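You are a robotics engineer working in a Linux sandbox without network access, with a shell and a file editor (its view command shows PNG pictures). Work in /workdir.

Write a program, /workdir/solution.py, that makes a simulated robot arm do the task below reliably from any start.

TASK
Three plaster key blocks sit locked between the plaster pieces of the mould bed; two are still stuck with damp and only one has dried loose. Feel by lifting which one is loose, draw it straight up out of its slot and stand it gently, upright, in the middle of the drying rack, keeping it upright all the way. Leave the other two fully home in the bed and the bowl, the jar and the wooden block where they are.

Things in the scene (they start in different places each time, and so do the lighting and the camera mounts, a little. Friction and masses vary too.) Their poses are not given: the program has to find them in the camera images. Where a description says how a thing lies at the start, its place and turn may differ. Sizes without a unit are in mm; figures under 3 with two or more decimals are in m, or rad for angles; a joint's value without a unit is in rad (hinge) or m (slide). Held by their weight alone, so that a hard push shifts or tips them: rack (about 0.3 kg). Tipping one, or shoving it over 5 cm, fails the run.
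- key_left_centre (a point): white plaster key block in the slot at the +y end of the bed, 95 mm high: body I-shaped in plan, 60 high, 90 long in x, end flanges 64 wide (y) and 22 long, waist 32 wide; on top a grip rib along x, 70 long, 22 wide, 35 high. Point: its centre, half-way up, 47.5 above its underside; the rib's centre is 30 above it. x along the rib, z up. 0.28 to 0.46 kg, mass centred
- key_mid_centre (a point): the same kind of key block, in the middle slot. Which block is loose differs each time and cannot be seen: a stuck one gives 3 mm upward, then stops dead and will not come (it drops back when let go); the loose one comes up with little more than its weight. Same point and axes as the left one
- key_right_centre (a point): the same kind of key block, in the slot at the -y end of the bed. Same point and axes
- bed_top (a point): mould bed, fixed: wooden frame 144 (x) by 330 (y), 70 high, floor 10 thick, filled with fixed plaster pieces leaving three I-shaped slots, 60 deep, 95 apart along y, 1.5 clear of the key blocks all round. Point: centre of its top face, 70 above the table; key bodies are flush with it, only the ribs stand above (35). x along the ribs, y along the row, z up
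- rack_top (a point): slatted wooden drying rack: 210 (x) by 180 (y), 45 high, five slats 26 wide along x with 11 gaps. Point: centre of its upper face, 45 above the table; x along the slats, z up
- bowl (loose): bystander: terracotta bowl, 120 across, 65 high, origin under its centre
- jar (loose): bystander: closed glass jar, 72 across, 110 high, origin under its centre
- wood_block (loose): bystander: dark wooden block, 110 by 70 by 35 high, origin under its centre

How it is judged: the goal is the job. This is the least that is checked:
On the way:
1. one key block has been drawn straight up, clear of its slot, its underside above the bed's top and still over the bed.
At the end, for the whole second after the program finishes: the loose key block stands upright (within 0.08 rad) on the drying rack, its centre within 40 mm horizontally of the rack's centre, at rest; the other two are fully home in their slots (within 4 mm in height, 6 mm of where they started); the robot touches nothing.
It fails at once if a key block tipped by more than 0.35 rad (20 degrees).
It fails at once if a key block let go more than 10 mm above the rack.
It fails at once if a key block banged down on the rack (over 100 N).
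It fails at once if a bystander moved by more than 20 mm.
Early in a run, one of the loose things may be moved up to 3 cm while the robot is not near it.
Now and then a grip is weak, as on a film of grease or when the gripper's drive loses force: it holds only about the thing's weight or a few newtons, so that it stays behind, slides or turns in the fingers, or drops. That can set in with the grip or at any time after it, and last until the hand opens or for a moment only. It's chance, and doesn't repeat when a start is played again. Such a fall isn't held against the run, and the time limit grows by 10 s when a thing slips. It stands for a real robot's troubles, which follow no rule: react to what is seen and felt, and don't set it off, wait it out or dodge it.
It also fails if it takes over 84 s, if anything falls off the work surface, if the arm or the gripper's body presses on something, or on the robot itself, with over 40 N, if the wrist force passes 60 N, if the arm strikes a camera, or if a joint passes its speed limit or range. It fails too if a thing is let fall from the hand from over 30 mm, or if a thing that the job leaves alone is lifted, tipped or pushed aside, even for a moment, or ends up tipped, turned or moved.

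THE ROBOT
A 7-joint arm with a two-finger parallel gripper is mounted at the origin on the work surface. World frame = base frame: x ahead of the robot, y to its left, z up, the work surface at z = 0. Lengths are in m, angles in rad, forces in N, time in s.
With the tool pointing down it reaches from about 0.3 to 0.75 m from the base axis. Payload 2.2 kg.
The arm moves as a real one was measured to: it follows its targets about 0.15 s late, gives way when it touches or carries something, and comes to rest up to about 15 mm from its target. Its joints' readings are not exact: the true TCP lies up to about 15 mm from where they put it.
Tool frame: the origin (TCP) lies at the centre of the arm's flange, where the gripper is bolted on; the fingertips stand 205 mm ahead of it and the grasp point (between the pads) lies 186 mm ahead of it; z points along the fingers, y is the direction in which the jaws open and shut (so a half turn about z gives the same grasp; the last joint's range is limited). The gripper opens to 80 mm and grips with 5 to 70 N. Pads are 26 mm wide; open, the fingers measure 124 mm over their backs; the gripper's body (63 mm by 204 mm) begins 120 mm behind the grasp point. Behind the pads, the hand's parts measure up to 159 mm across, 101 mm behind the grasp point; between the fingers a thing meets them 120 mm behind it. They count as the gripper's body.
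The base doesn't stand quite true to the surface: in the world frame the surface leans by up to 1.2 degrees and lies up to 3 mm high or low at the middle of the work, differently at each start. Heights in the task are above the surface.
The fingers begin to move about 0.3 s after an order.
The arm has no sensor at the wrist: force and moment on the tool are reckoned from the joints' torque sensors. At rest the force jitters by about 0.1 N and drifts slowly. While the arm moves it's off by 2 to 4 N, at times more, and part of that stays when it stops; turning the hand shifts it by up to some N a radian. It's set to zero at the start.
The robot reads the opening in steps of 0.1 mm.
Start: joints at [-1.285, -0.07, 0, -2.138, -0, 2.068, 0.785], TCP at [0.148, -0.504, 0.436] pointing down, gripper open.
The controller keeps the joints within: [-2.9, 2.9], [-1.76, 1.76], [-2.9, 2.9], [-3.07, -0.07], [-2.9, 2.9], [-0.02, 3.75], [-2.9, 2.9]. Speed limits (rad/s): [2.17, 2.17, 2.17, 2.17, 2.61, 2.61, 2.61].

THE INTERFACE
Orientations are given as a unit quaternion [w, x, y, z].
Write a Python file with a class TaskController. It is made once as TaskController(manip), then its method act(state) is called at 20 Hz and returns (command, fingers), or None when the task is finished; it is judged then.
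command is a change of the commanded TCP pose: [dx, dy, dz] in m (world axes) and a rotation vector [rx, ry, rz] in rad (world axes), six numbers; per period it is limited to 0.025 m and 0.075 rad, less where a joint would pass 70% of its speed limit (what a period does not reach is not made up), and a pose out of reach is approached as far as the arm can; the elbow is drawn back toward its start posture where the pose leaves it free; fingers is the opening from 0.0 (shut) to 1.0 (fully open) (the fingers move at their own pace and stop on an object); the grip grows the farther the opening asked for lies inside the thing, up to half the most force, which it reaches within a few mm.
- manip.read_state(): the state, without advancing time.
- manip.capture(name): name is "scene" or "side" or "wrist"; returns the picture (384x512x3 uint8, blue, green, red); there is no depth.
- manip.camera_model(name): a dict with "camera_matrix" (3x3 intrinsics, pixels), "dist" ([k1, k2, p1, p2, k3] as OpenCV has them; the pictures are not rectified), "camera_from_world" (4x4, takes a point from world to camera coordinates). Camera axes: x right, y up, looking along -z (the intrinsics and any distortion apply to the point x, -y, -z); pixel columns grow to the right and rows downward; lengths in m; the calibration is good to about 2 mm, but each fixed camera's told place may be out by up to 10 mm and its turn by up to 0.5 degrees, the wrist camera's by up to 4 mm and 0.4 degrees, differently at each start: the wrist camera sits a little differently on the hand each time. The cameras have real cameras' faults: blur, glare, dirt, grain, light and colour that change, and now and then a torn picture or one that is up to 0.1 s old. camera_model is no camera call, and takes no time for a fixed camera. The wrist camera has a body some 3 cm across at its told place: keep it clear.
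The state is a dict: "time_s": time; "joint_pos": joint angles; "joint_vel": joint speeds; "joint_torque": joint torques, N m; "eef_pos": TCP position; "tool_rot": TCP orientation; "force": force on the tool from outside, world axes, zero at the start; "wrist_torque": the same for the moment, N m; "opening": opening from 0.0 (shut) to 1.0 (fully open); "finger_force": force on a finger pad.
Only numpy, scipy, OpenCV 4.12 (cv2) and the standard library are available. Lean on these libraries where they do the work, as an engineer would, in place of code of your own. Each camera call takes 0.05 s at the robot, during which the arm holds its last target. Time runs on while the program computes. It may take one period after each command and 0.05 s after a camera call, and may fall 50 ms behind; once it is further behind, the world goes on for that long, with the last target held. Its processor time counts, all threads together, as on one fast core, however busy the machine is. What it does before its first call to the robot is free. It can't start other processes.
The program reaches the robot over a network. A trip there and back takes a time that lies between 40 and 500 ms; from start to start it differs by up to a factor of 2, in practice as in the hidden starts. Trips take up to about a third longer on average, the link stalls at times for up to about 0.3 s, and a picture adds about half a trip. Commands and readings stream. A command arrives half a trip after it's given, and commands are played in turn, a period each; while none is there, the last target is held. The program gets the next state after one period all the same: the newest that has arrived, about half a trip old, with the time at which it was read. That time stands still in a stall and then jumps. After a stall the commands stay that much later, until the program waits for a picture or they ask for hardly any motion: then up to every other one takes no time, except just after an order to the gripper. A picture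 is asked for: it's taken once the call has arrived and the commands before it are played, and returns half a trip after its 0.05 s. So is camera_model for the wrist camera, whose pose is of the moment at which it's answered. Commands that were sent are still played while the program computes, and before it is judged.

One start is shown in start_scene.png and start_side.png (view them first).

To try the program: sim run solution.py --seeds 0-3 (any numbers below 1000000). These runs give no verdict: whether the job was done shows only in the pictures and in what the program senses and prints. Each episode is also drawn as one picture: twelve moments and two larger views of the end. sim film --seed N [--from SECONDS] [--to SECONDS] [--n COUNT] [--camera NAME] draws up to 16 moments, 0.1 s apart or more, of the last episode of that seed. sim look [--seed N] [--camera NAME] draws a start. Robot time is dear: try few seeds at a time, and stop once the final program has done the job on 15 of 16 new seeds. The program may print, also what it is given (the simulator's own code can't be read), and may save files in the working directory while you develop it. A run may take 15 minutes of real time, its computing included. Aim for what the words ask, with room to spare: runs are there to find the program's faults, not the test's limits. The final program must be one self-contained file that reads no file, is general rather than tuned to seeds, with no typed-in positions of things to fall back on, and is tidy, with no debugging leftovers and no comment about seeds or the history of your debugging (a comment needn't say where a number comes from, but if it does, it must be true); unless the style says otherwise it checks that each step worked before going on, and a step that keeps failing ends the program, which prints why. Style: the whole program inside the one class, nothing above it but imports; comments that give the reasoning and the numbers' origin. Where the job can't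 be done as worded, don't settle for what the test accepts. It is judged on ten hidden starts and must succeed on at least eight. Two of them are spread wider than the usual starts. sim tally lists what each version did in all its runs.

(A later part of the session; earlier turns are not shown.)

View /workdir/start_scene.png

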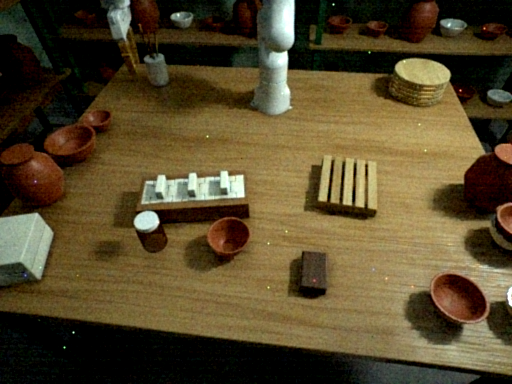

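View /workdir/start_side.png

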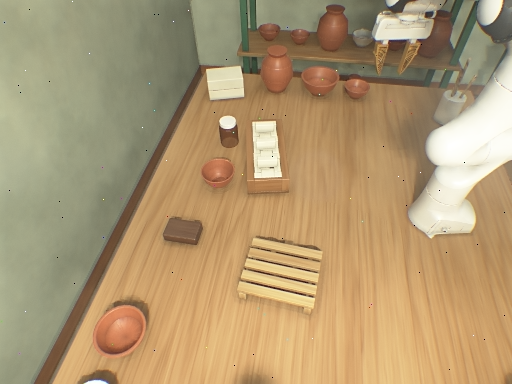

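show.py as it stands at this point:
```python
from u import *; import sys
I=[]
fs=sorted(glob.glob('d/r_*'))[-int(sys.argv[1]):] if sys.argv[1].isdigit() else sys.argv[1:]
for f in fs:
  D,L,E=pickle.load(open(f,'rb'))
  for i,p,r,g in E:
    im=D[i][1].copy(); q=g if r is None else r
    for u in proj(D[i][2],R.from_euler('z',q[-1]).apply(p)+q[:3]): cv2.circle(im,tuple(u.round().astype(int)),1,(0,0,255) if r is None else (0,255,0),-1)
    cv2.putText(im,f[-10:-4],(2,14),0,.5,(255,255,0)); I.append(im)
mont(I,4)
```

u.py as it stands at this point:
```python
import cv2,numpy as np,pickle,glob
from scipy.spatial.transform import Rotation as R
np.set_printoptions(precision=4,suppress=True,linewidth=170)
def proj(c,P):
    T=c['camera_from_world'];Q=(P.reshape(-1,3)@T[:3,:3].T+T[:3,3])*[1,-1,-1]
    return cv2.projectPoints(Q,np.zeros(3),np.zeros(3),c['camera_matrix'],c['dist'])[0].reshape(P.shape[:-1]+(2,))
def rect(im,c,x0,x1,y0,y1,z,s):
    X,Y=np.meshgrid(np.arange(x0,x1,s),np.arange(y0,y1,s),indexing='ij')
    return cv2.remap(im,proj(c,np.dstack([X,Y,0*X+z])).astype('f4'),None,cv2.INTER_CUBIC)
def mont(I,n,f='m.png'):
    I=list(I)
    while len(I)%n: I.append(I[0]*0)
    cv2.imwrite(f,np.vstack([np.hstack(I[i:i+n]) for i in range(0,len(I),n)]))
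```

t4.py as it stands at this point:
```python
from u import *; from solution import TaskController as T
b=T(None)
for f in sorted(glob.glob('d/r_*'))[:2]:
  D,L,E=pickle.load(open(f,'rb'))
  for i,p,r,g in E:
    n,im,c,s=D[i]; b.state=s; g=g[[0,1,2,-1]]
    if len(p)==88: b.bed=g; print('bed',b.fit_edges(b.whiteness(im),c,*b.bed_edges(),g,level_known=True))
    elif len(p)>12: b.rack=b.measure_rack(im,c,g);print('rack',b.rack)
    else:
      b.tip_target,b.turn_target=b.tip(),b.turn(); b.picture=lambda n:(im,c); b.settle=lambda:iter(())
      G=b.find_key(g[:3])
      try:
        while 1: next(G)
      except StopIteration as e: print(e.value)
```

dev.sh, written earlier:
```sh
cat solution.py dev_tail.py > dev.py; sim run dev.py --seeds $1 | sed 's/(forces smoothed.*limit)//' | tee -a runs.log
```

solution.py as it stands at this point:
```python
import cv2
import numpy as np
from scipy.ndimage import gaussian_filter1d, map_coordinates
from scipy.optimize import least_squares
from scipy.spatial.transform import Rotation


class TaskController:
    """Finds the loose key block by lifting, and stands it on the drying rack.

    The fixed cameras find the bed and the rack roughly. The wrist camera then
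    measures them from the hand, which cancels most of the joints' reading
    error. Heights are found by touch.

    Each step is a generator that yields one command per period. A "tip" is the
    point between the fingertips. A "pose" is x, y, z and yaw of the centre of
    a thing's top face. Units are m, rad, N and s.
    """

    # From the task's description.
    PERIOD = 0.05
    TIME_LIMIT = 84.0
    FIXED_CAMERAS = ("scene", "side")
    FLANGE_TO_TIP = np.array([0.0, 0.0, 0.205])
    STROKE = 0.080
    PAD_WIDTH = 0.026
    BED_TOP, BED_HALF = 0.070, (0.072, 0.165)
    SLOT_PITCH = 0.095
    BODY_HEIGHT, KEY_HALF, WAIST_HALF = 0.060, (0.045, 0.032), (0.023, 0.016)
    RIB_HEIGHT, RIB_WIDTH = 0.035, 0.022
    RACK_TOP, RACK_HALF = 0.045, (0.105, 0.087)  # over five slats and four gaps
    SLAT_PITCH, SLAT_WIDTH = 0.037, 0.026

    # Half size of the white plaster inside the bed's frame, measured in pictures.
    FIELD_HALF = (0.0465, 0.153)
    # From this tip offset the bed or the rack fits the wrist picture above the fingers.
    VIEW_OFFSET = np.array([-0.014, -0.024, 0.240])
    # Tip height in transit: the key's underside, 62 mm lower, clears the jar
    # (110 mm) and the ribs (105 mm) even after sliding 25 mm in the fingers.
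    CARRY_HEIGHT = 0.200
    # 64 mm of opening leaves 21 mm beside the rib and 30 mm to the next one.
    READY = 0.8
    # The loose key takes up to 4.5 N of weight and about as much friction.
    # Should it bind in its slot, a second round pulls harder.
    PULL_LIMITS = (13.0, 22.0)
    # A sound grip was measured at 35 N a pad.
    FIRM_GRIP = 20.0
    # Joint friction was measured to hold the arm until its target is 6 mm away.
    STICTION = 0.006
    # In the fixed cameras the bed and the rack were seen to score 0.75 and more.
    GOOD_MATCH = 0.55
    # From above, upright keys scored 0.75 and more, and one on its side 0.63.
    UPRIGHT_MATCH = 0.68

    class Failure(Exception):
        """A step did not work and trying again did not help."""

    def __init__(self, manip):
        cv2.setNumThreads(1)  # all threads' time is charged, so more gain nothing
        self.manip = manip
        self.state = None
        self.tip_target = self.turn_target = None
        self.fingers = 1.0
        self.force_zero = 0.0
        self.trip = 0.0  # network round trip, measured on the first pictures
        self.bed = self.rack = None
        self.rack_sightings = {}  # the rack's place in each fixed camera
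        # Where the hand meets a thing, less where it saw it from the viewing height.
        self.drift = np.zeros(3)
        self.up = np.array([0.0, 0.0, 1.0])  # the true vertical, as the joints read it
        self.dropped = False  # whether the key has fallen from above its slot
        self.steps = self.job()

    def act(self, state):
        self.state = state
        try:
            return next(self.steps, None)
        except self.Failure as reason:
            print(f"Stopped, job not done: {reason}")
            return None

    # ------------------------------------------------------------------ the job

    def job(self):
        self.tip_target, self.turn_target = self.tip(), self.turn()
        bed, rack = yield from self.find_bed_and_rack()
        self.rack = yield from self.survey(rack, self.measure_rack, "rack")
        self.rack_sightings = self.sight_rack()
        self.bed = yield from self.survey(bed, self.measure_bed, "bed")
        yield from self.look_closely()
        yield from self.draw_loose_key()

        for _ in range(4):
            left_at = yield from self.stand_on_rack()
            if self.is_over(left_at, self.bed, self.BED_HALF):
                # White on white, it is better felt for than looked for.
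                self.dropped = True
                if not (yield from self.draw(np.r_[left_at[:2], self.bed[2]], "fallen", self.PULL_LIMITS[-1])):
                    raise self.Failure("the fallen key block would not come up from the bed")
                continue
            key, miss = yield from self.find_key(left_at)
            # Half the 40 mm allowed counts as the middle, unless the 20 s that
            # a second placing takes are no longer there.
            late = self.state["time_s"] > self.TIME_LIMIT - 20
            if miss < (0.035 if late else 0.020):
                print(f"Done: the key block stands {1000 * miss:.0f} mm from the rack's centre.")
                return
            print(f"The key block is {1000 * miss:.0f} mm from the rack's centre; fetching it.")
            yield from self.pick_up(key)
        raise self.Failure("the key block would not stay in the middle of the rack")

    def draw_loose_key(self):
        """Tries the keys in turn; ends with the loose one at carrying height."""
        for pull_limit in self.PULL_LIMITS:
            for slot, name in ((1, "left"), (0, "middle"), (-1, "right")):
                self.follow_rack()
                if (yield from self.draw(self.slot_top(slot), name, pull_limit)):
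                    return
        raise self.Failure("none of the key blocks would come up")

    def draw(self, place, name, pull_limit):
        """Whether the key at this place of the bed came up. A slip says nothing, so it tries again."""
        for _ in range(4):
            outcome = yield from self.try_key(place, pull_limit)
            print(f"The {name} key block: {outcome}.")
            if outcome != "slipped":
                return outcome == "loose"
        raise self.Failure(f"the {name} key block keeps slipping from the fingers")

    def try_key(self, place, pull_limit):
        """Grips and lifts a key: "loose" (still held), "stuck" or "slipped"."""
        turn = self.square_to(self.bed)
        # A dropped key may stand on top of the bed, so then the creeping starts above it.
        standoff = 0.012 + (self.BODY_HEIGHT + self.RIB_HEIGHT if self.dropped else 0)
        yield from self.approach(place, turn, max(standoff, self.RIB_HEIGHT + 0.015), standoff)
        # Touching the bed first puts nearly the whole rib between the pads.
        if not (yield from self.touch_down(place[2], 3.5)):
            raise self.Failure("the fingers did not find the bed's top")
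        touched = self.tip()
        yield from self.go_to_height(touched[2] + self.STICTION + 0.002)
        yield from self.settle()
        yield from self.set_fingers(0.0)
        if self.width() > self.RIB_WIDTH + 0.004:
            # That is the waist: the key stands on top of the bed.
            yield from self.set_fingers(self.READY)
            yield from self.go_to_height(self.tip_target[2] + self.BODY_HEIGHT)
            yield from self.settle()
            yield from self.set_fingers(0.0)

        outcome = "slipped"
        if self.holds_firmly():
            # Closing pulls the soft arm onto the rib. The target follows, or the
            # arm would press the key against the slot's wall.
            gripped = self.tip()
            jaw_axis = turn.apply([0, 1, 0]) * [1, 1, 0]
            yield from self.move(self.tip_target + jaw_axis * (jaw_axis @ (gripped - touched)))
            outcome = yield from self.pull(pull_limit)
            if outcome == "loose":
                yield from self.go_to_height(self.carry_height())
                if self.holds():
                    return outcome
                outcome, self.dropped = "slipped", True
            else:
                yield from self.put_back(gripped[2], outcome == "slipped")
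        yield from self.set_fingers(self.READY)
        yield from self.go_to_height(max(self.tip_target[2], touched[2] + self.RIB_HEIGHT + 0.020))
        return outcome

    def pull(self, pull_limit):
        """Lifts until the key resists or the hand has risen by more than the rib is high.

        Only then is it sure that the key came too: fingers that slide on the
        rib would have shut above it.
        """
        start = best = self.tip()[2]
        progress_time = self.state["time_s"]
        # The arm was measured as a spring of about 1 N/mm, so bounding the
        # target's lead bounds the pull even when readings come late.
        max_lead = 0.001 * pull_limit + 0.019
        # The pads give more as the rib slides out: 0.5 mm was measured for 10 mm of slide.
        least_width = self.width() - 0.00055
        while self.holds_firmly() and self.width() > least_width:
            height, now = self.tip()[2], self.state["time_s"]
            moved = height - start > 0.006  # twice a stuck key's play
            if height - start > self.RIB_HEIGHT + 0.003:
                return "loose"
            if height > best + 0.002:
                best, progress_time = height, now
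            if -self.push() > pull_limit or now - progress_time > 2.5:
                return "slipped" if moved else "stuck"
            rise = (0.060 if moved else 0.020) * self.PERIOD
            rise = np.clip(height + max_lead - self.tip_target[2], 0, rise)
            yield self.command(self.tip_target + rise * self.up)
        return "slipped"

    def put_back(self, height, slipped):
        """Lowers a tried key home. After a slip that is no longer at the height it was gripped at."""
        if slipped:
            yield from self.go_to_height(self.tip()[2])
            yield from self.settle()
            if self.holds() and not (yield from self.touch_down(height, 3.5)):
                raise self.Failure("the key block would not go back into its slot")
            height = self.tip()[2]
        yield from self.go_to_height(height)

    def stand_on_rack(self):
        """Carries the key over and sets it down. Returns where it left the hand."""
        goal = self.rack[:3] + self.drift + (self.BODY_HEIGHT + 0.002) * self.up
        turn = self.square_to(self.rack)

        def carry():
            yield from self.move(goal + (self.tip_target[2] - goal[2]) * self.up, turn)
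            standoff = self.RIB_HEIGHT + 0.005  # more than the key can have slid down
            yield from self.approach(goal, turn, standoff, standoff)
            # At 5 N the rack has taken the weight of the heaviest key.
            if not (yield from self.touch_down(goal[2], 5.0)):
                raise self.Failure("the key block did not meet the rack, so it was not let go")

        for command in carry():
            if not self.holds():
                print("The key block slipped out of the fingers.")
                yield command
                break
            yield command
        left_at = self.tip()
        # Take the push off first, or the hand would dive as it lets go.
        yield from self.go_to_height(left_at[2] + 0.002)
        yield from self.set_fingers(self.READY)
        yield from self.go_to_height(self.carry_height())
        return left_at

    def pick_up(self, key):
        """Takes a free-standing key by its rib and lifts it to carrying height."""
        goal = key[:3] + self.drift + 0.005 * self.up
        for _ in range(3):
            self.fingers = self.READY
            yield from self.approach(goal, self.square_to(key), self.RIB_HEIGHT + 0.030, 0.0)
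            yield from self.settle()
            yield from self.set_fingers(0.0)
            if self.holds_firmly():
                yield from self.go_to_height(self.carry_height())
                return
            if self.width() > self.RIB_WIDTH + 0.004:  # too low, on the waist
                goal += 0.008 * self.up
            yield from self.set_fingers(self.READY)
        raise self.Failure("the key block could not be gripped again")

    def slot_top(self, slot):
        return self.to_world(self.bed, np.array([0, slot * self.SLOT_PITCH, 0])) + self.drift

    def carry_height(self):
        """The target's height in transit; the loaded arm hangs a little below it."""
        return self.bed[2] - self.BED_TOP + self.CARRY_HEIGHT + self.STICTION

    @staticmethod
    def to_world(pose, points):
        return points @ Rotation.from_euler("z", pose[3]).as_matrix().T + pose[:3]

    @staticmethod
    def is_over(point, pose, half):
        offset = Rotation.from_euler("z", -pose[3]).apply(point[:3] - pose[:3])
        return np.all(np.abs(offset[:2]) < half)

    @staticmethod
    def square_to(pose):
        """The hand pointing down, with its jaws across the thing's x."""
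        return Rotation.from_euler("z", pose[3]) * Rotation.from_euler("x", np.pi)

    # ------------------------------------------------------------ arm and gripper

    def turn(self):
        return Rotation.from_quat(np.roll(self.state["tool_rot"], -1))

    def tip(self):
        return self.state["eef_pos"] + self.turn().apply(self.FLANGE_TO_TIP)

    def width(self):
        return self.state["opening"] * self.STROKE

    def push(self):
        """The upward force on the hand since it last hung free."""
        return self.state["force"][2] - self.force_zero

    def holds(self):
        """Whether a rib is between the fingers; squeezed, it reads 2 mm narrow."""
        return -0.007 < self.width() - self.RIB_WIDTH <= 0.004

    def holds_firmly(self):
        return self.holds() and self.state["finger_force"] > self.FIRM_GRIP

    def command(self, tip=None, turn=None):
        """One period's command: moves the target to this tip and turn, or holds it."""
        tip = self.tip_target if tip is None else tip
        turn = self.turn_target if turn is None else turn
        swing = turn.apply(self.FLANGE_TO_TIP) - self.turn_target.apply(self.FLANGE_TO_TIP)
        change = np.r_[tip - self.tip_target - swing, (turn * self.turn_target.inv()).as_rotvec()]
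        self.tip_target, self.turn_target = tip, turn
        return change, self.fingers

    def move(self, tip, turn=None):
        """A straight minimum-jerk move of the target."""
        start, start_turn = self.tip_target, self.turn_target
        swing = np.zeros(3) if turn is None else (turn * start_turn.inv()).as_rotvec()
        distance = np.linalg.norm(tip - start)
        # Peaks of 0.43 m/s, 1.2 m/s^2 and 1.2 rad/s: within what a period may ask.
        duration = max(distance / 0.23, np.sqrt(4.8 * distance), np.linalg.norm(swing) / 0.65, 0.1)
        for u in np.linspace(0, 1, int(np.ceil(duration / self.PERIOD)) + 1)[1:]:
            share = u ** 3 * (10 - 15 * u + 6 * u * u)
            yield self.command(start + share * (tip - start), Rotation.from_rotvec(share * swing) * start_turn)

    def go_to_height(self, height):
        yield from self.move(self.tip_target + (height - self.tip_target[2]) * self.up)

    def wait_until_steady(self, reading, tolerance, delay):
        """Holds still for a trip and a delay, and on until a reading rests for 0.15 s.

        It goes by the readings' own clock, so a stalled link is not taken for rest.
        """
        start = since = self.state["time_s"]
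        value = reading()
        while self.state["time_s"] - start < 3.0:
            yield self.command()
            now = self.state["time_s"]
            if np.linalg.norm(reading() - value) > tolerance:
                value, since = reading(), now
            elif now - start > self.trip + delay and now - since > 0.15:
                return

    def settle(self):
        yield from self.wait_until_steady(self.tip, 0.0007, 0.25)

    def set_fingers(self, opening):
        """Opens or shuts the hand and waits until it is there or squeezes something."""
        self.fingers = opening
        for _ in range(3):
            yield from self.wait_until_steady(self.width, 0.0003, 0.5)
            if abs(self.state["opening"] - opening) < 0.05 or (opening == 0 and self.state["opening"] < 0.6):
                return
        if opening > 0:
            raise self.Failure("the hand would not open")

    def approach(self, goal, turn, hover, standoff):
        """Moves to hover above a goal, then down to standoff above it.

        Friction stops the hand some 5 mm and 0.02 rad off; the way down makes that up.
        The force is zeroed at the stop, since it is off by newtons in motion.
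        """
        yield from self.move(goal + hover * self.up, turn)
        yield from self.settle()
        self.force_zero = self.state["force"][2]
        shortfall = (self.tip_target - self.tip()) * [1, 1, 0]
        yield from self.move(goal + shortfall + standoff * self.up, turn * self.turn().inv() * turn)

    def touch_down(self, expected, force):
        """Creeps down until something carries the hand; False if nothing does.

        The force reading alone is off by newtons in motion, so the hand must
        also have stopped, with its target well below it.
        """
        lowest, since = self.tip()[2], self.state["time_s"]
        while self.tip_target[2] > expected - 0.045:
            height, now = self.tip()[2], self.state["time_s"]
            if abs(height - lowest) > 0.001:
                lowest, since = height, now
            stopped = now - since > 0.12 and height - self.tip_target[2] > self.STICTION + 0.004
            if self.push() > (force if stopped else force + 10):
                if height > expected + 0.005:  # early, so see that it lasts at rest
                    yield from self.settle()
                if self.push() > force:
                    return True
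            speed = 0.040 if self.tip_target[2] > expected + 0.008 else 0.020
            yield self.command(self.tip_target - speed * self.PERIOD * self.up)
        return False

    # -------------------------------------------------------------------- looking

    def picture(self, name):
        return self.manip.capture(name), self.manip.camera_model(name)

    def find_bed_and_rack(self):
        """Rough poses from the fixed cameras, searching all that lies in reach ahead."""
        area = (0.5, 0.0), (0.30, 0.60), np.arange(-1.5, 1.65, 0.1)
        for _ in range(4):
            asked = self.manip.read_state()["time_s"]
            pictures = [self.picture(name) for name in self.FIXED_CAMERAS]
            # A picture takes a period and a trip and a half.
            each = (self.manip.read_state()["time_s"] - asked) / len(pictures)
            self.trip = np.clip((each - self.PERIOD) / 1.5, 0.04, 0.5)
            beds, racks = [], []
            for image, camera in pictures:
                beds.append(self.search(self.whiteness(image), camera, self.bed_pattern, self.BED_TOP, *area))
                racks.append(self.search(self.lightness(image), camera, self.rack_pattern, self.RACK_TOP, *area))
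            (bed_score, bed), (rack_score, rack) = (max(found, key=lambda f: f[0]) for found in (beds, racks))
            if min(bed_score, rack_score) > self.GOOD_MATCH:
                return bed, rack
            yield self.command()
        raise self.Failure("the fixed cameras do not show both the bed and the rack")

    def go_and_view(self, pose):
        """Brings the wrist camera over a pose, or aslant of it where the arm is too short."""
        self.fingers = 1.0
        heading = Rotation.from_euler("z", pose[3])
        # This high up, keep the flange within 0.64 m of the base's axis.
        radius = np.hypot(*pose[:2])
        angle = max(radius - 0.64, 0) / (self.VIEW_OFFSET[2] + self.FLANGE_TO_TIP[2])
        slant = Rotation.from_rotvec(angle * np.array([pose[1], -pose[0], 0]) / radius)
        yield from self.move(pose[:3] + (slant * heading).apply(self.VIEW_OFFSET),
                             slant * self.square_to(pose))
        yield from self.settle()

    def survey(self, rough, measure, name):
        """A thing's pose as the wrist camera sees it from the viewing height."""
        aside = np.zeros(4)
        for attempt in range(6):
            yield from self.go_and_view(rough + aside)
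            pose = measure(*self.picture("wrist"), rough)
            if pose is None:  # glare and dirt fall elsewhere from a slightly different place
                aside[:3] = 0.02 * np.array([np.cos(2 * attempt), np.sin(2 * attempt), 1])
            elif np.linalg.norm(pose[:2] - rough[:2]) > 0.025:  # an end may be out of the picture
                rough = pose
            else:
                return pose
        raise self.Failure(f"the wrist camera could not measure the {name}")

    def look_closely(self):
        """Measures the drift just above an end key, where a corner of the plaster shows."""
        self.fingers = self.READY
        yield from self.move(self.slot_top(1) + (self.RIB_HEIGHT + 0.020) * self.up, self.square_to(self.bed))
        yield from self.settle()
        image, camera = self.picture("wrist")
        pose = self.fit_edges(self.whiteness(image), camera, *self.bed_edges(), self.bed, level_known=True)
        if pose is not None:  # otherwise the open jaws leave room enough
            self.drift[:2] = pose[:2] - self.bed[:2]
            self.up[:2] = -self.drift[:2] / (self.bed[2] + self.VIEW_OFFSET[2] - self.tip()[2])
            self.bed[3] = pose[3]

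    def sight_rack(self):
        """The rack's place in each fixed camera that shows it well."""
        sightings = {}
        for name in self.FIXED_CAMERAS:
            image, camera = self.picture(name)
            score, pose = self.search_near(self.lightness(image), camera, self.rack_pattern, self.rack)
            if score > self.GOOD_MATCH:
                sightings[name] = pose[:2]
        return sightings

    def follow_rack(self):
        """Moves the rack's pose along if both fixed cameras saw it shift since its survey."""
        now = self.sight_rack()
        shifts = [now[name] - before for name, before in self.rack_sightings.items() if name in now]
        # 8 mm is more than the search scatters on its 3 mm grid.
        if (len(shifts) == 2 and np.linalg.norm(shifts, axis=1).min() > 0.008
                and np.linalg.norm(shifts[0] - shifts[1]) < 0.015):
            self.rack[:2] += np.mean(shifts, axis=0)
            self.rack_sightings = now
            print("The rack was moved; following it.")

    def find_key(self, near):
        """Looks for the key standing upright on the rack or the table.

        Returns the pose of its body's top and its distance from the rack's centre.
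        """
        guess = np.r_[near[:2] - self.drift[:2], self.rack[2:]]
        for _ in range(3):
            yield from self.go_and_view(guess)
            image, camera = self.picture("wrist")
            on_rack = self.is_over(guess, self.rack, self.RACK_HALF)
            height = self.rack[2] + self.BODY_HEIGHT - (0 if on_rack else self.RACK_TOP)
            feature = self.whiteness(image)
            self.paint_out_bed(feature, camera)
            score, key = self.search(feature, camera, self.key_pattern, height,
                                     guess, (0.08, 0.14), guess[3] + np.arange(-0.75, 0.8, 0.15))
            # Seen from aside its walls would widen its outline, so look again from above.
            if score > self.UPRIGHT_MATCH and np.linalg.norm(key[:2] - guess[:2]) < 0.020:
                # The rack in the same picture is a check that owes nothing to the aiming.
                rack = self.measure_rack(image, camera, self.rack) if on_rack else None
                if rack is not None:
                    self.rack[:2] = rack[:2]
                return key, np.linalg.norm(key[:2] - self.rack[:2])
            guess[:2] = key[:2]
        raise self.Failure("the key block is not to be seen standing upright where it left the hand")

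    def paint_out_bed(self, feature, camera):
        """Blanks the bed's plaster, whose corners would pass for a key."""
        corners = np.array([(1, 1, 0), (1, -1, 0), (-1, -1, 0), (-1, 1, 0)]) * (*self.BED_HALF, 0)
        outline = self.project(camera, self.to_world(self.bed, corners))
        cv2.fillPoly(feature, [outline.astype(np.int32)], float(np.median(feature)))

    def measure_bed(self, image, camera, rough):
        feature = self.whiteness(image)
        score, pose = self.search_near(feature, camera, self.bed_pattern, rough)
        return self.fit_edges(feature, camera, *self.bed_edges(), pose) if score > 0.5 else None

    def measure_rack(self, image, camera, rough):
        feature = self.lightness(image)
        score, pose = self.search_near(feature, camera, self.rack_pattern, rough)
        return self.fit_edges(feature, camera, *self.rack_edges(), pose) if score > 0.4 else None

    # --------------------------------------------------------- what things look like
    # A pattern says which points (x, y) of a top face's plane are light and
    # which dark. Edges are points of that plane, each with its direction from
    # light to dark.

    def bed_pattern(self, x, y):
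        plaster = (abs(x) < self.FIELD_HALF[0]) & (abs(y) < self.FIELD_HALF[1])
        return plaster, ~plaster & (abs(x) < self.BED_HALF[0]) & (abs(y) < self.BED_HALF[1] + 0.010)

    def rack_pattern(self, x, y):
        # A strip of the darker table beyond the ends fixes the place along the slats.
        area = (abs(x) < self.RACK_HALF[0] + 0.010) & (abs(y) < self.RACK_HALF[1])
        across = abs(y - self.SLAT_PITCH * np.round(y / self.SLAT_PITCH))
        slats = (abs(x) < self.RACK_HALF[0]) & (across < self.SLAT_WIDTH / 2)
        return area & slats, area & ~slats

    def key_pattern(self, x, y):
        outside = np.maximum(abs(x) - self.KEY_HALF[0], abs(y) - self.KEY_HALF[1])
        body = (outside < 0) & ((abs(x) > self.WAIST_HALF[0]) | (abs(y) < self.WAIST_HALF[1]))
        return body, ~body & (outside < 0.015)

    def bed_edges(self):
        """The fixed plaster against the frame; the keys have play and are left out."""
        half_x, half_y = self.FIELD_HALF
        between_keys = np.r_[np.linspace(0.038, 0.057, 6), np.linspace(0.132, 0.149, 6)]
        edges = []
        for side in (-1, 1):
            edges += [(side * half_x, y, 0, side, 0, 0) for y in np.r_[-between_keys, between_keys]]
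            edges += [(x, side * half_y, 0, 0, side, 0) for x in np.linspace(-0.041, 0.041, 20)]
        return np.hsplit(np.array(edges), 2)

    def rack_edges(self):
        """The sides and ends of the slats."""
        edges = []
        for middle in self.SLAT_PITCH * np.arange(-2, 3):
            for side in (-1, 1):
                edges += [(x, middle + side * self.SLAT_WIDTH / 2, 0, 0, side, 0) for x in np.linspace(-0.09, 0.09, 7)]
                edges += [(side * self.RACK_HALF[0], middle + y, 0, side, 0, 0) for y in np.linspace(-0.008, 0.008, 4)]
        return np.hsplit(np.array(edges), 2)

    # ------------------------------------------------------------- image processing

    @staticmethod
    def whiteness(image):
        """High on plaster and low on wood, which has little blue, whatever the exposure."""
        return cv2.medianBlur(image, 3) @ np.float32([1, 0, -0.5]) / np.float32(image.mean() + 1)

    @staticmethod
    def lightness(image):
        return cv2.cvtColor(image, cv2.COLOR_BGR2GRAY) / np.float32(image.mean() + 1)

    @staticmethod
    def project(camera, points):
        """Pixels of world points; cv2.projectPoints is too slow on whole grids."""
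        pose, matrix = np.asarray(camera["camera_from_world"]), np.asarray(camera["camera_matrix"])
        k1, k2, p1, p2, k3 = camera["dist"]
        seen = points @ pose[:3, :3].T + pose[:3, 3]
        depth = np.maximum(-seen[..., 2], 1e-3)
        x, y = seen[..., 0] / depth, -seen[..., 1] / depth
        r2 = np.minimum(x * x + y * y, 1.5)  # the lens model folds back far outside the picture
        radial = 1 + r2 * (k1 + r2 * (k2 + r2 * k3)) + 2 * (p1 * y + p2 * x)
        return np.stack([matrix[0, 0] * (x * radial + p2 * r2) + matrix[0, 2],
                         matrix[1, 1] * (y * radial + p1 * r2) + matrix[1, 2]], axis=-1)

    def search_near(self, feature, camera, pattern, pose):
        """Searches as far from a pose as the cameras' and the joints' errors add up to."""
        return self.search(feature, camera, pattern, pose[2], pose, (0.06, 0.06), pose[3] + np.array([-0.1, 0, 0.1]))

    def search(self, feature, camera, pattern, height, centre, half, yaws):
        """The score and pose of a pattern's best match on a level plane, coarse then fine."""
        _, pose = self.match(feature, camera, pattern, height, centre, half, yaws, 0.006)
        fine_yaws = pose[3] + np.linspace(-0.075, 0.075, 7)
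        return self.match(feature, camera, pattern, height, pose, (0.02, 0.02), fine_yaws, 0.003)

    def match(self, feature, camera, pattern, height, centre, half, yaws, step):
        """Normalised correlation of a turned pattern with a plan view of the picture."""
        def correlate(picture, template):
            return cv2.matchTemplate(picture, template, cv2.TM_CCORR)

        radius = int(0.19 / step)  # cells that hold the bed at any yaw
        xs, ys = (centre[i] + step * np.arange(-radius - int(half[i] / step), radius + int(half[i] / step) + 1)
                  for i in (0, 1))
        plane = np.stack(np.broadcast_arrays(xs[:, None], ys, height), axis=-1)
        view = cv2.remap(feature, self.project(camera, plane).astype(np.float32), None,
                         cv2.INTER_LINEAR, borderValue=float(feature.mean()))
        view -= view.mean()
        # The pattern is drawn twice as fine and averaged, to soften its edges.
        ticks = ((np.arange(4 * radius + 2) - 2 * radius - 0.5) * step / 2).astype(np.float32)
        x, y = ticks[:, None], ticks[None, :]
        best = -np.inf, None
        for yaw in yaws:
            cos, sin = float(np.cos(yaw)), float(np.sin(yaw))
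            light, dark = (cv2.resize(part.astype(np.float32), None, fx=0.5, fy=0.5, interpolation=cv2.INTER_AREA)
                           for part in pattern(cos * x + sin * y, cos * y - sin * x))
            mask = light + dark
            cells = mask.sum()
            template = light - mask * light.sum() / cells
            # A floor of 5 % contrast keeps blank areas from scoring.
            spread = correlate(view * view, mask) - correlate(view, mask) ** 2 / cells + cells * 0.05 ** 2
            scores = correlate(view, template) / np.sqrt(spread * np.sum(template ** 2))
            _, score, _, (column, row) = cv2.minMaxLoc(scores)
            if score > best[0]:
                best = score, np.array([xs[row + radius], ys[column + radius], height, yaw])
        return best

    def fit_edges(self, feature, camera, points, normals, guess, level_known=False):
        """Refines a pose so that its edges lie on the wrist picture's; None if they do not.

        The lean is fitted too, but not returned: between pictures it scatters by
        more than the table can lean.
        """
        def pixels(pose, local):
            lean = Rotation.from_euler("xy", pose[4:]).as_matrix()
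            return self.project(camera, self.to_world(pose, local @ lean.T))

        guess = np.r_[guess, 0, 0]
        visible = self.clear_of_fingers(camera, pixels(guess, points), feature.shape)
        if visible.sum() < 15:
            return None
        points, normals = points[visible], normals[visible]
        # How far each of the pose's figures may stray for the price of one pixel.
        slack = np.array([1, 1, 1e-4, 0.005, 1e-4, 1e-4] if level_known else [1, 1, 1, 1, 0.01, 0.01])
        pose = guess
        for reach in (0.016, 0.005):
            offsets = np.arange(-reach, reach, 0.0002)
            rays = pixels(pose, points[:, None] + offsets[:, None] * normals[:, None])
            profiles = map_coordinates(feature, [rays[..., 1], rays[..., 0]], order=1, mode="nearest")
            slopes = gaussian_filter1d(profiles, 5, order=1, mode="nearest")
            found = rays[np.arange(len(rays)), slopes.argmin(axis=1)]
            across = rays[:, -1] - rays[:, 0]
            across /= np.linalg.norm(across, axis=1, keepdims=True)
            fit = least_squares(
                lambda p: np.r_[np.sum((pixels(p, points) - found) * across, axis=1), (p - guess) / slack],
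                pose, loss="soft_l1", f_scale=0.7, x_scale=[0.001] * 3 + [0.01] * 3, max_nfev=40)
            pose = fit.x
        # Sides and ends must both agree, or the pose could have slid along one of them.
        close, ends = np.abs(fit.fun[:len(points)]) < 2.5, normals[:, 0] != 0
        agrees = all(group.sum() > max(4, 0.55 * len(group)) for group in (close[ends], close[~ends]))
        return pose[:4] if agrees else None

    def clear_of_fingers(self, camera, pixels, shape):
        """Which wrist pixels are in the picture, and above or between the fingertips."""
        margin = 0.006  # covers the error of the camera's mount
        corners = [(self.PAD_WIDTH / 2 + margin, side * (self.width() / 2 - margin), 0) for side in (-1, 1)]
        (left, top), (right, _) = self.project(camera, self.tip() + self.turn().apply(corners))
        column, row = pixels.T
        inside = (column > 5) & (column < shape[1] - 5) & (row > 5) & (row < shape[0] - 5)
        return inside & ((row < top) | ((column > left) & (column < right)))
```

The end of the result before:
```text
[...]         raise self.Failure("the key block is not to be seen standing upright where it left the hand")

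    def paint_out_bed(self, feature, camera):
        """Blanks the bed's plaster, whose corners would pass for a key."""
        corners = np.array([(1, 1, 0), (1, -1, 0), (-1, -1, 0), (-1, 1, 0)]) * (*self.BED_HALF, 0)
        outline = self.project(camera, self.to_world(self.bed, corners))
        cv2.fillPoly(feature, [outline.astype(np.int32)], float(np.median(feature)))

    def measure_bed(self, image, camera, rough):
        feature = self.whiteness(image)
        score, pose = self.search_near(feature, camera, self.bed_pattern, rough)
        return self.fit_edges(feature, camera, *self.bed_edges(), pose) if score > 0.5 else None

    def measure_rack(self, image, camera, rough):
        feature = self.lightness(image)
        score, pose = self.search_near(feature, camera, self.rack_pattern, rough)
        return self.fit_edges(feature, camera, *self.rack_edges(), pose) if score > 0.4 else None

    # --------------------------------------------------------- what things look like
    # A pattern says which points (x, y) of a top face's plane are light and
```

```bash
cd /workdir; cat > ed7.py <<'E'
exec(open('edlib.py').read())
rep('''            if not self.holds():
                print("The key block slipped out of the fingers.")
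                yield command
                break
            yield command
''','''            yield command
            if not self.holds():
                print("The key block slipped out of the fingers.")
                break
''')
rep("cv2.projectPoints is too slow on whole grids.","unlike cv2.projectPoints, it spends no time on Jacobians.")
open('solution.py','w').write(s)
E
grep -q Jacobians solution.py || python3 ed7.py; python3 -m py_compile solution.py && sim run solution.py --seeds 100-103 | sed 's/(forces smoothed.*limit)//' | tee -a final.log
```

```text
seed 100: ran (44.32 s, 0.24 s of it while the program computed)
  peaks : {'wrist_N': 19.5, 'joint_speed': 0.4}
  printed:
    The left key block: stuck.
    The middle key block: stuck.
    The right key block: loose.
    Done: the key block stands 3 mm from the rack's centre.
seed 101: ran (28.93 s, 0.29 s of it while the program computed)
  peaks : {'wrist_N': 10.31, 'joint_speed': 0.54}
  printed:
    The left key block: loose.
    Done: the key block stands 2 mm from the rack's centre.
seed 102: ran (55.66 s, 0.32 s of it while the program computed)
  peaks : {'wrist_N': 15.52, 'joint_speed': 0.4}
  printed:
    The left key block: slipped.
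    The left key block: slipped.
    The left key block: stuck.
    The middle key block: loose.
    Done: the key block stands 1 mm from the rack's centre.
seed 103: ran (39.28 s, 0.35 s of it while the program computed)
  peaks : {'wrist_N': 18.71, 'joint_speed': 0.44}
  printed:
    The left key block: stuck.
    The middle key block: loose.
    Done: the key block stands 7 mm from the rack's centre.
seed 100 drawn, picture: /workdir/pics/film_35_100.png
seed 101 drawn, picture: /workdir/pics/film_35_101.png
seed 102 drawn, picture: /workdir/pics/film_35_102.png
seed 103 drawn, picture: /workdir/pics/film_35_103.png
4 run
```

```bash
cd /workdir; for r in 104-107 108-111; do sim run solution.py --seeds $r | sed 's/(forces smoothed.*limit)//' | tee -a final.log | grep -v drawn; grep -q -i stopped final.log && break; done
```

```text
seed 104: ran (55.76 s, 0.4 s of it while the program computed)
  peaks : {'wrist_N': 19.24, 'joint_speed': 0.35}
  printed:
    The left key block: slipped.
    The left key block: stuck.
    The middle key block: stuck.
    The right key block: loose.
    Done: the key block stands 5 mm from the rack's centre.
seed 105: ran (59.38 s, 0.21 s of it while the program computed)
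  peaks : {'wrist_N': 17.34, 'joint_speed': 0.38}
  printed:
    The left key block: slipped.
    The left key block: stuck.
    The middle key block: stuck.
    The right key block: loose.
    Done: the key block stands 4 mm from the rack's centre.
seed 106: ran (30.6 s, 0.48 s of it while the program computed)
  peaks : {'wrist_N': 11.98, 'joint_speed': 0.43}
  printed:
    The left key block: loose.
    Done: the key block stands 5 mm from the rack's centre.
seed 107: ran (37.2 s, 0.29 s of it while the program computed)
  peaks : {'wrist_N': 16.24, 'joint_speed': 0.4}
  printed:
    The left key block: stuck.
    The middle key block: loose.
    Done: the key block stands 1 mm from the rack's centre.
4 run
seed 108: ran (42.52 s, 0.47 s of it while the program computed)
  peaks : {'wrist_N': 18.15, 'joint_speed': 0.4}
  printed:
    The left key block: stuck.
    The middle key block: stuck.
    The right key block: loose.
    Done: the key block stands 1 mm from the rack's centre.
seed 109: ran (29.61 s, 0.37 s of it while the program computed)
  peaks : {'wrist_N': 8.84, 'joint_speed': 0.35}
  printed:
    The left key block: loose.
    Done: the key block stands 5 mm from the rack's centre.
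seed 110: ran (47.46 s, 0.32 s of it while the program computed)
  peaks : {'wrist_N': 17.62, 'joint_speed': 0.49}
  printed:
    The left key block: stuck.
    The middle key block: stuck.
    The right key block: loose.
    Stopped, job not done: the key block is not to be seen standing upright where it left the hand
seed 111: ran (28.83 s, 0.39 s of it while the program computed)
  peaks : {'wrist_N': 9.68, 'joint_speed': 0.41}
  printed:
    The left key block: loose.
    Done: the key block stands 2 mm from the rack's centre.
4 run
```

```bash
cd /workdir; cp $(ls -t pics/film_*_110.png|head -1) m2.png; sh dev.sh 110; sh dev.sh 105; python3 show.py 2
```

View /workdir/m2.png

View /workdir/m.png

```text
seed 110: ran (47.23 s, 0.41 s of it while the program computed)
  peaks : {'wrist_N': 19.07, 'joint_speed': 0.49}
  printed:
      fit 6.0 [ 0.6474  0.3111  0.0603 -0.2663]
      fit 8.7 [ 0.5786 -0.0236  0.0771 -0.0022]
      fit 10.4 [ 0.5799 -0.0162  0.0771  0.0057]
      touch 13.3 True dz -1.0 F 5.9
      pull 16.4 rise 3.5 maxF 13.6
    The left key block: stuck.
      touch 22.0 True dz -1.7 F 5.5
      pull 25.4 rise 3.7 maxF 13.8
    The middle key block: stuck.
      touch 31.0 True dz -1.8 F 5.5
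      pull 34.7 rise 38.7 maxF 5.6
    The right key block: loose.
      touch 41.0 True dz -3.5 F 6.8
      key 0.62 [ 0.6411  0.3131  0.1203 -0.2413]
      key 0.68 [ 0.6411  0.3131  0.1203 -0.2413]
      fit 45.5 [ 0.6473  0.3108  0.0611 -0.2652]
    Done: the key block stands 7 mm from the rack's centre.
    d/r_1799218965098.pkl drift [0.0013 0.0074 0.    ] trip 0.07
seed 110 drawn, picture: /workdir/pics/film_44_110.png
1 run
seed 105: ran (48.92 s, 0.42 s of it while the program computed)
  peaks : {'wrist_N': 20.3, 'joint_speed': 0.38}
  printed:
      fit 6.1 [0.6041 0.3356 0.0552 0.0068]
      fit 7.5 [0.6041 0.3354 0.0563 0.0118]
      fit 10.2 [ 0.5072 -0.0445  0.0787  0.0065]
      fit 12.4 [ 0.5097 -0.0368  0.0787  0.0145]
      touch 15.4 True dz -0.6 F 5.9
      pull 18.8 rise 3.2 maxF 13.7
    The left key block: stuck.
      touch 24.6 True dz -0.4 F 6.6
      pull 28.3 rise 3.2 maxF 14.0
    The middle key block: stuck.
      touch 33.6 True dz -0.2 F 7.4
      pull 37.4 rise 38.1 maxF 6.3
    The right key block: loose.
      touch 43.4 True dz 2.3 F 5.1
      key 0.73 [0.598  0.3339 0.1163 0.0118]
      fit 47.1 [0.6042 0.3355 0.0574 0.0098]
    Done: the key block stands 6 mm from the rack's centre.
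    d/r_1799219028961.pkl drift [0.0025 0.0077 0.    ] trip 0.09
seed 105 drawn, picture: /workdir/pics/film_45_105.png
1 run
```

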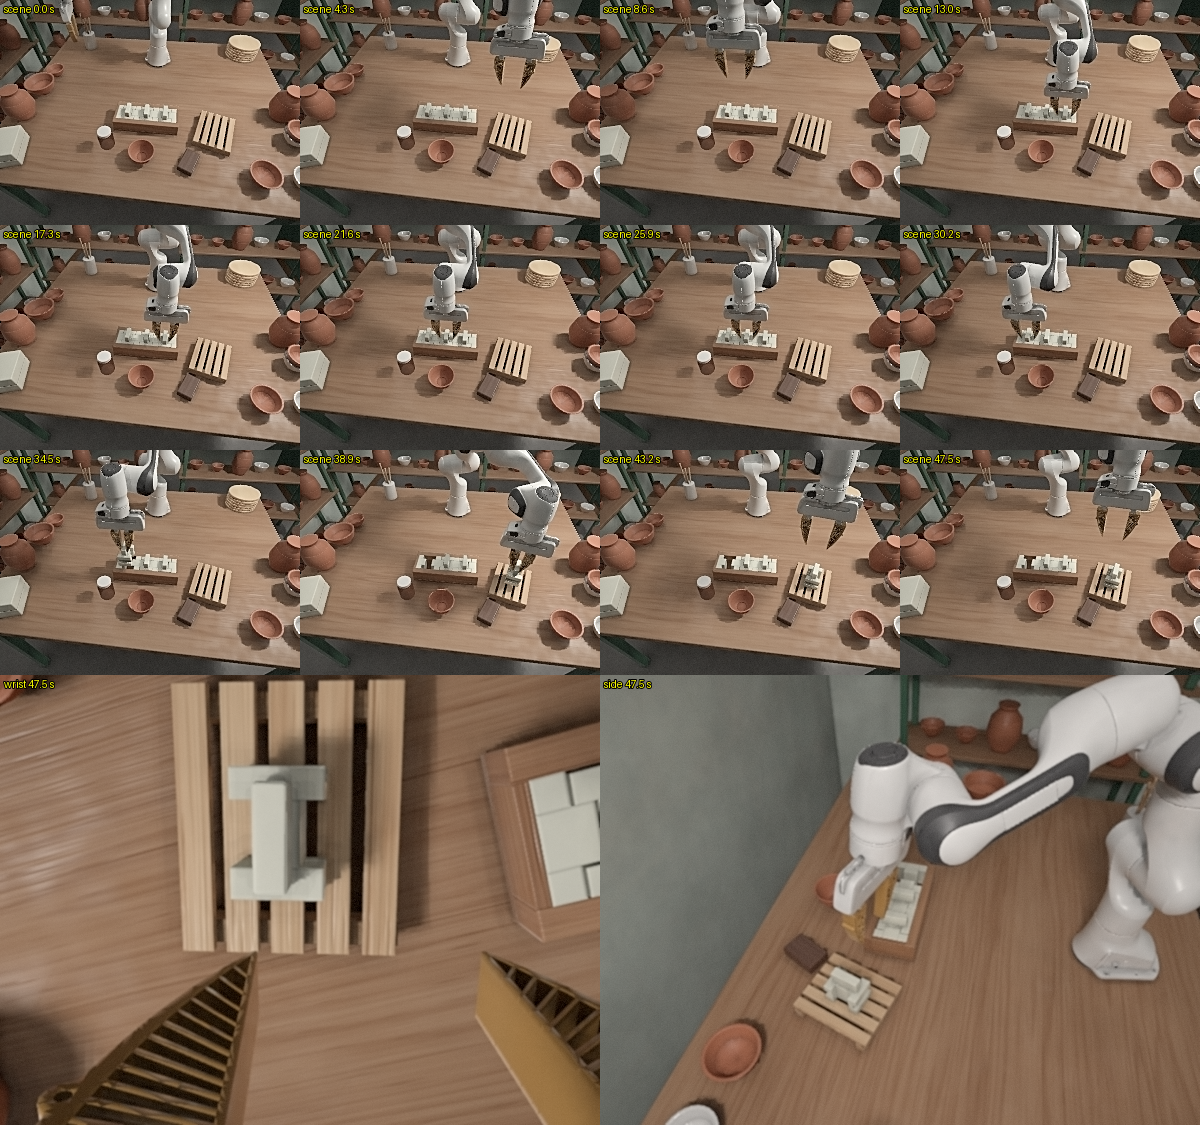

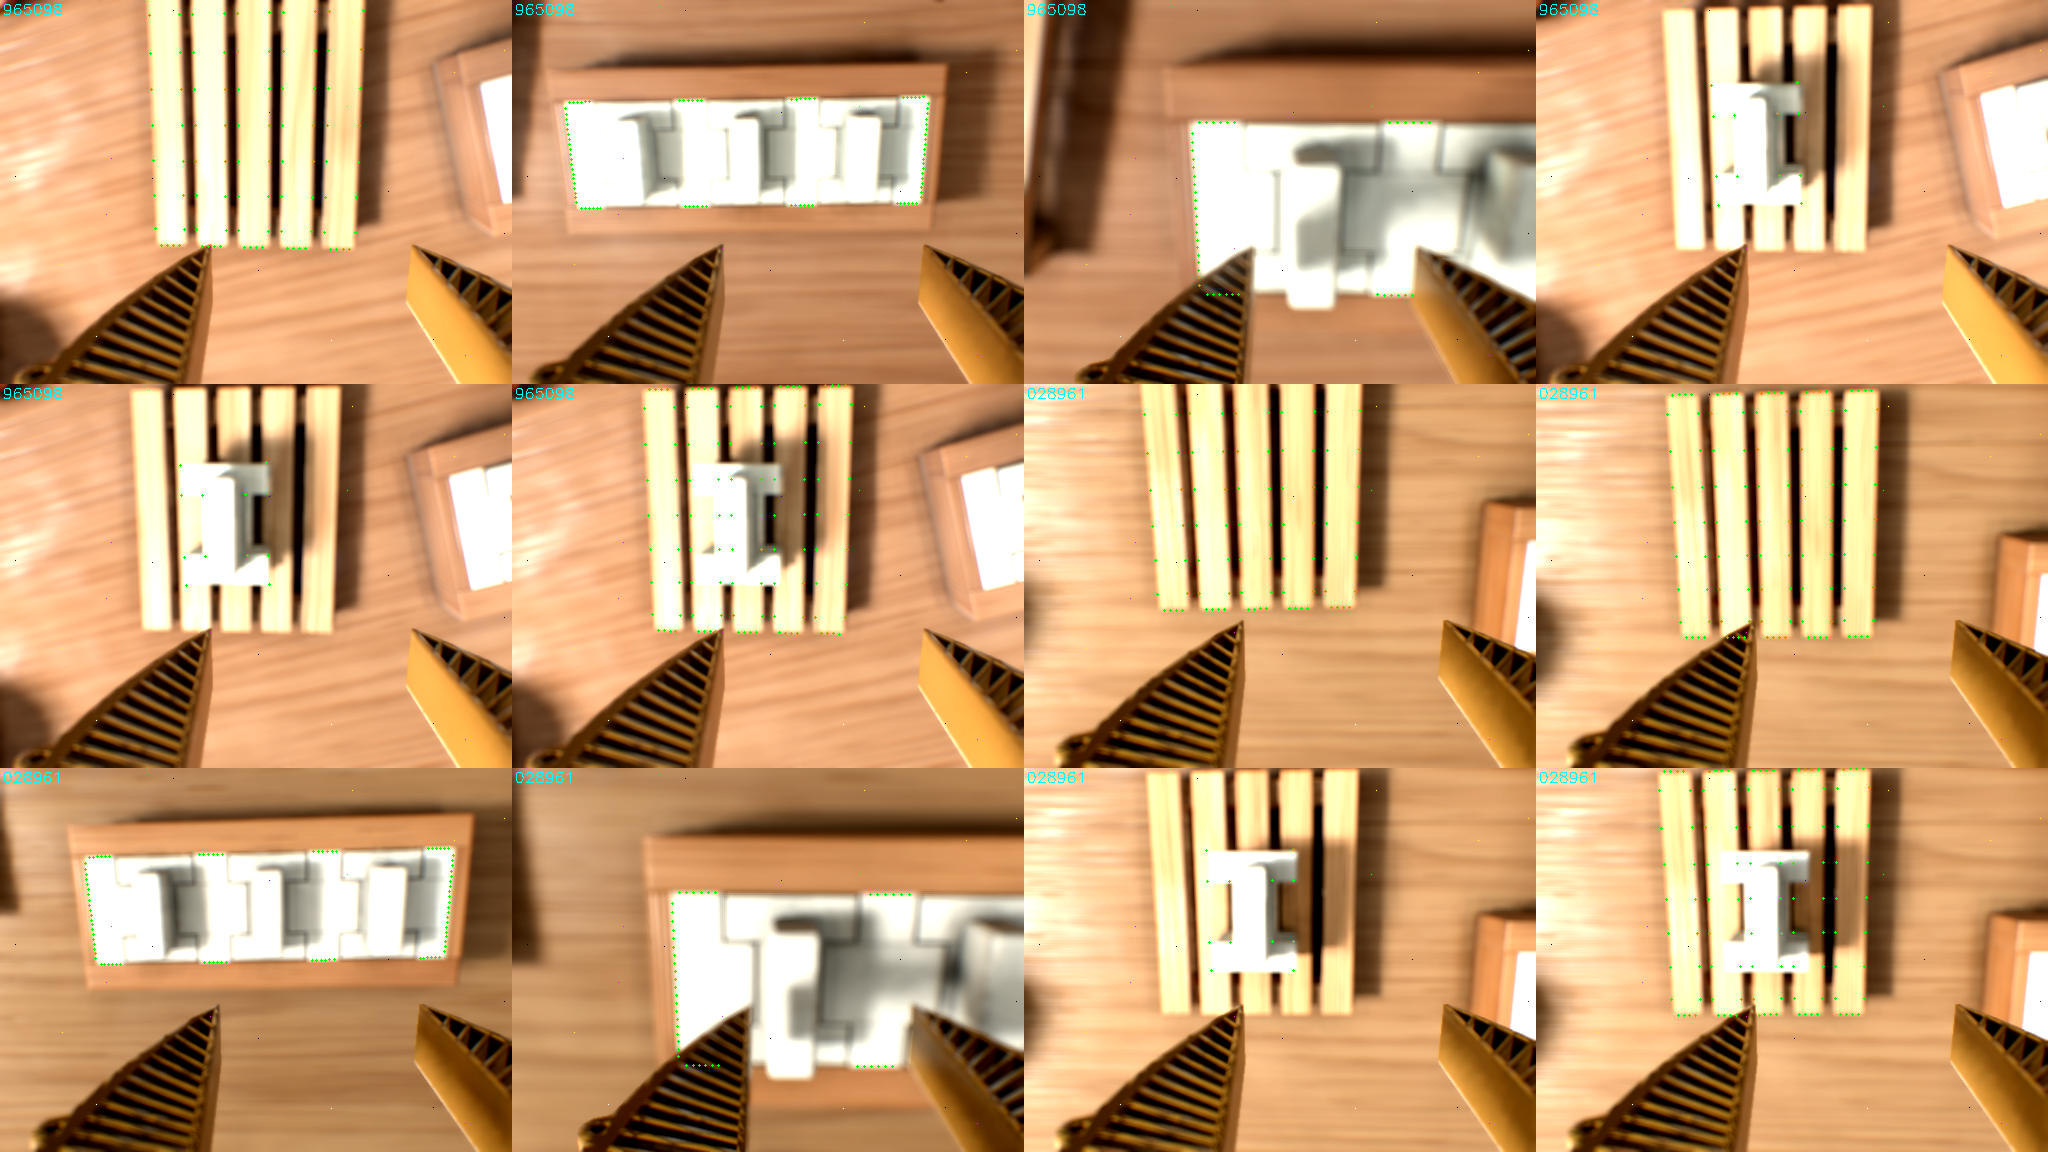

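```bash
cd /workdir; cat > t5.py <<'E'
from u import *; from solution import TaskController as T
b=T(None)
for f in sorted(glob.glob('d/r_*')):
  D,L,E=pickle.load(open(f,'rb'))
  for i,p,r,g in E:
    if len(p)!=12: continue
    n,im,c,s=D[i]; g=g[[0,1,2,-1]]; m=cv2.medianBlur(im,3); o=[]
    for k in (.5,.65,.75,.85,1.):
      q,ps=b.search(m@np.float32([1,0,-k])/np.float32(im.mean()+1),c,b.key_pattern,g[2],g,(.08,.14),g[3]+np.arange(-.75,.8,.15)); o.append('%.2f(%2.0f)'%(q,1e3*np.linalg.norm(ps[:2]-g[:2])))
    print(f[-10:-4],*o,'LYING' if '201860' in f else '')
E
python3 t5.py
```

```text
013035 0.87( 0) 0.87( 0) 0.86( 3) 0.84( 3) 0.75( 3) 
013559 0.87( 0) 0.88( 0) 0.86( 3) 0.82( 3) 0.70( 3) 
018676 0.89( 0) 0.89( 0) 0.87( 3) 0.83( 4) 0.69( 4) 
022765 0.85( 0) 0.88( 0) 0.87( 0) 0.82( 0) 0.68( 3) 
022765 0.85( 0) 0.88( 0) 0.87( 0) 0.82( 0) 0.68( 3) 
022765 0.84( 0) 0.87( 0) 0.87( 0) 0.83( 0) 0.69( 3) 
388296 0.75( 0) 0.80( 3) 0.81( 3) 0.78( 3) 0.65( 6) 
126650 0.86( 0) 0.90( 3) 0.90( 3) 0.88( 3) 0.81( 0) 
129074 0.86( 0) 0.88( 0) 0.86( 0) 0.80( 0) 0.66( 0) 
201860 0.56( 0) 0.56( 0) 0.56( 3) 0.55( 3) 0.50( 9) LYING
201860 0.63( 0) 0.62( 3) 0.60( 3) 0.57( 3) 0.46( 9) LYING
236817 0.83( 0) 0.85( 0) 0.84( 0) 0.80( 0) 0.68( 0) 
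075865 0.91( 0) 0.90( 0) 0.90( 0) 0.88( 0) 0.83( 0) 
075865 0.94( 0) 0.93( 0) 0.92( 0) 0.90( 0) 0.84( 3) 
075865 0.84( 0) 0.86( 0) 0.85( 0) 0.81( 0) 0.68( 0) 
965098 0.62( 0) 0.65( 0) 0.67( 0) 0.69( 0) 0.68( 0) 
965098 0.68( 0) 0.72( 0) 0.74( 0) 0.76( 0) 0.75( 0) 
028961 0.73( 0) 0.77( 0) 0.79( 0) 0.80( 0) 0.79( 0)
```

```bash
cd /workdir; cat > ed8.py <<'E'
exec(open('edlib.py').read())
rep("scored 0.75 and more, and one on its side 0.63.\n    UPRIGHT_MATCH = 0.68","scored 0.69 and more, and one on its side 0.57.\n    UPRIGHT_MATCH = 0.62")
rep("def whiteness(image):","def whiteness(image, red_weight=0.5):")
rep("[1, 0, -0.5]","[1, 0, -red_weight]")
rep('''            feature = self.whiteness(image)
            self.paint''','''            # Lit slats are as bright as plaster, so here colour must count for more.
            feature = self.whiteness(image, red_weight=0.85)
            self.paint''')
open('solution.py','w').write(s)
E
grep -q red_weight solution.py || python3 ed8.py; python3 t4.py | tail -1 && for r in 200-203 204-207 208-211 212-215; do sim run solution.py --seeds $r | sed 's/(forces smoothed.*limit)//' | tee -a final2.log | grep -v drawn; grep -q -i stopped final2.log && break; done
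```

```text
(array([0.4622, 0.2306, 0.1139, 0.2674]), np.float64(0.01954422594358691))
seed 200: ran (48.53 s, 0.31 s of it while the program computed)
  peaks : {'wrist_N': 18.22, 'joint_speed': 0.54}
  printed:
    The left key block: stuck.
    The middle key block: stuck.
    The right key block: loose.
    Done: the key block stands 6 mm from the rack's centre.
seed 201: ran (28.05 s, 0.31 s of it while the program computed)
  peaks : {'wrist_N': 11.84, 'joint_speed': 0.42}
  printed:
    The left key block: loose.
    Done: the key block stands 2 mm from the rack's centre.
seed 202: ran (43.98 s, 0.33 s of it while the program computed)
  peaks : {'wrist_N': 21.02, 'joint_speed': 0.42}
  printed:
    The left key block: stuck.
    The middle key block: stuck.
    The right key block: loose.
    Done: the key block stands 4 mm from the rack's centre.
seed 203: ran (47.84 s, 0.32 s of it while the program computed)
  peaks : {'wrist_N': 18.05, 'joint_speed': 0.42}
  printed:
    The left key block: stuck.
    The middle key block: stuck.
    The right key block: loose.
    Done: the key block stands 4 mm from the rack's centre.
4 run
seed 204: ran (28.02 s, 0.33 s of it while the program computed)
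  peaks : {'wrist_N': 10.86, 'joint_speed': 0.37}
  printed:
    The left key block: loose.
    Done: the key block stands 1 mm from the rack's centre.
seed 205: ran (29.49 s, 0.33 s of it while the program computed)
  peaks : {'wrist_N': 11.76, 'joint_speed': 0.34}
  printed:
    The left key block: loose.
    Done: the key block stands 3 mm from the rack's centre.
seed 206: ran (36.56 s, 0.3 s of it while the program computed)
  peaks : {'wrist_N': 15.06, 'joint_speed': 0.36}
  printed:
    The left key block: stuck.
    The middle key block: loose.
    Done: the key block stands 7 mm from the rack's centre.
seed 207: ran (44.05 s, 0.3 s of it while the program computed)
  peaks : {'wrist_N': 18.58, 'joint_speed': 0.36}
  printed:
    The left key block: stuck.
    The middle key block: stuck.
    The right key block: loose.
    Done: the key block stands 6 mm from the rack's centre.
4 run
seed 208: ran (38.94 s, 0.34 s of it while the program computed)
  peaks : {'wrist_N': 18.94, 'joint_speed': 0.39}
  printed:
    The left key block: stuck.
    The middle key block: loose.
    Done: the key block stands 8 mm from the rack's centre.
seed 209: ran (34.65 s, 0.33 s of it while the program computed)
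  peaks : {'wrist_N': 21.5, 'joint_speed': 0.35}
  printed:
    The left key block: stuck.
    The middle key block: loose.
    Done: the key block stands 5 mm from the rack's centre.
seed 210: ran (46.58 s, 0.34 s of it while the program computed)
  peaks : {'wrist_N': 17.83, 'joint_speed': 0.37}
  printed:
    The left key block: stuck.
    The middle key block: slipped.
    The middle key block: loose.
    Done: the key block stands 4 mm from the rack's centre.
seed 211: ran (45.33 s, 0.33 s of it while the program computed)
  peaks : {'wrist_N': 19.11, 'joint_speed': 0.39}
  printed:
    The left key block: stuck.
    The middle key block: stuck.
    The right key block: loose.
    Done: the key block stands 1 mm from the rack's centre.
4 run
seed 212: ran (47.55 s, 0.32 s of it while the program computed)
  peaks : {'wrist_N': 18.37, 'joint_speed': 0.37}
  printed:
    The left key block: slipped.
    The left key block: stuck.
    The middle key block: loose.
    Done: the key block stands 2 mm from the rack's centre.
seed 213: ran (28.35 s, 0.37 s of it while the program computed)
  peaks : {'wrist_N': 11.48, 'joint_speed': 0.39}
  printed:
    The left key block: loose.
    Done: the key block stands 1 mm from the rack's centre.
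seed 214: ran (38.28 s, 0.25 s of it while the program computed)
  peaks : {'wrist_N': 20.03, 'joint_speed': 0.37}
  printed:
    The left key block: stuck.
    The middle key block: loose.
    Stopped, job not done: the key block is not to be seen standing upright where it left the hand
seed 215: ran (29.61 s, 0.32 s of it while the program computed)
  peaks : {'wrist_N': 13.83, 'joint_speed': 0.46}
  printed:
    The left key block: loose.
    Done: the key block stands 3 mm from the rack's centre.
4 run
```

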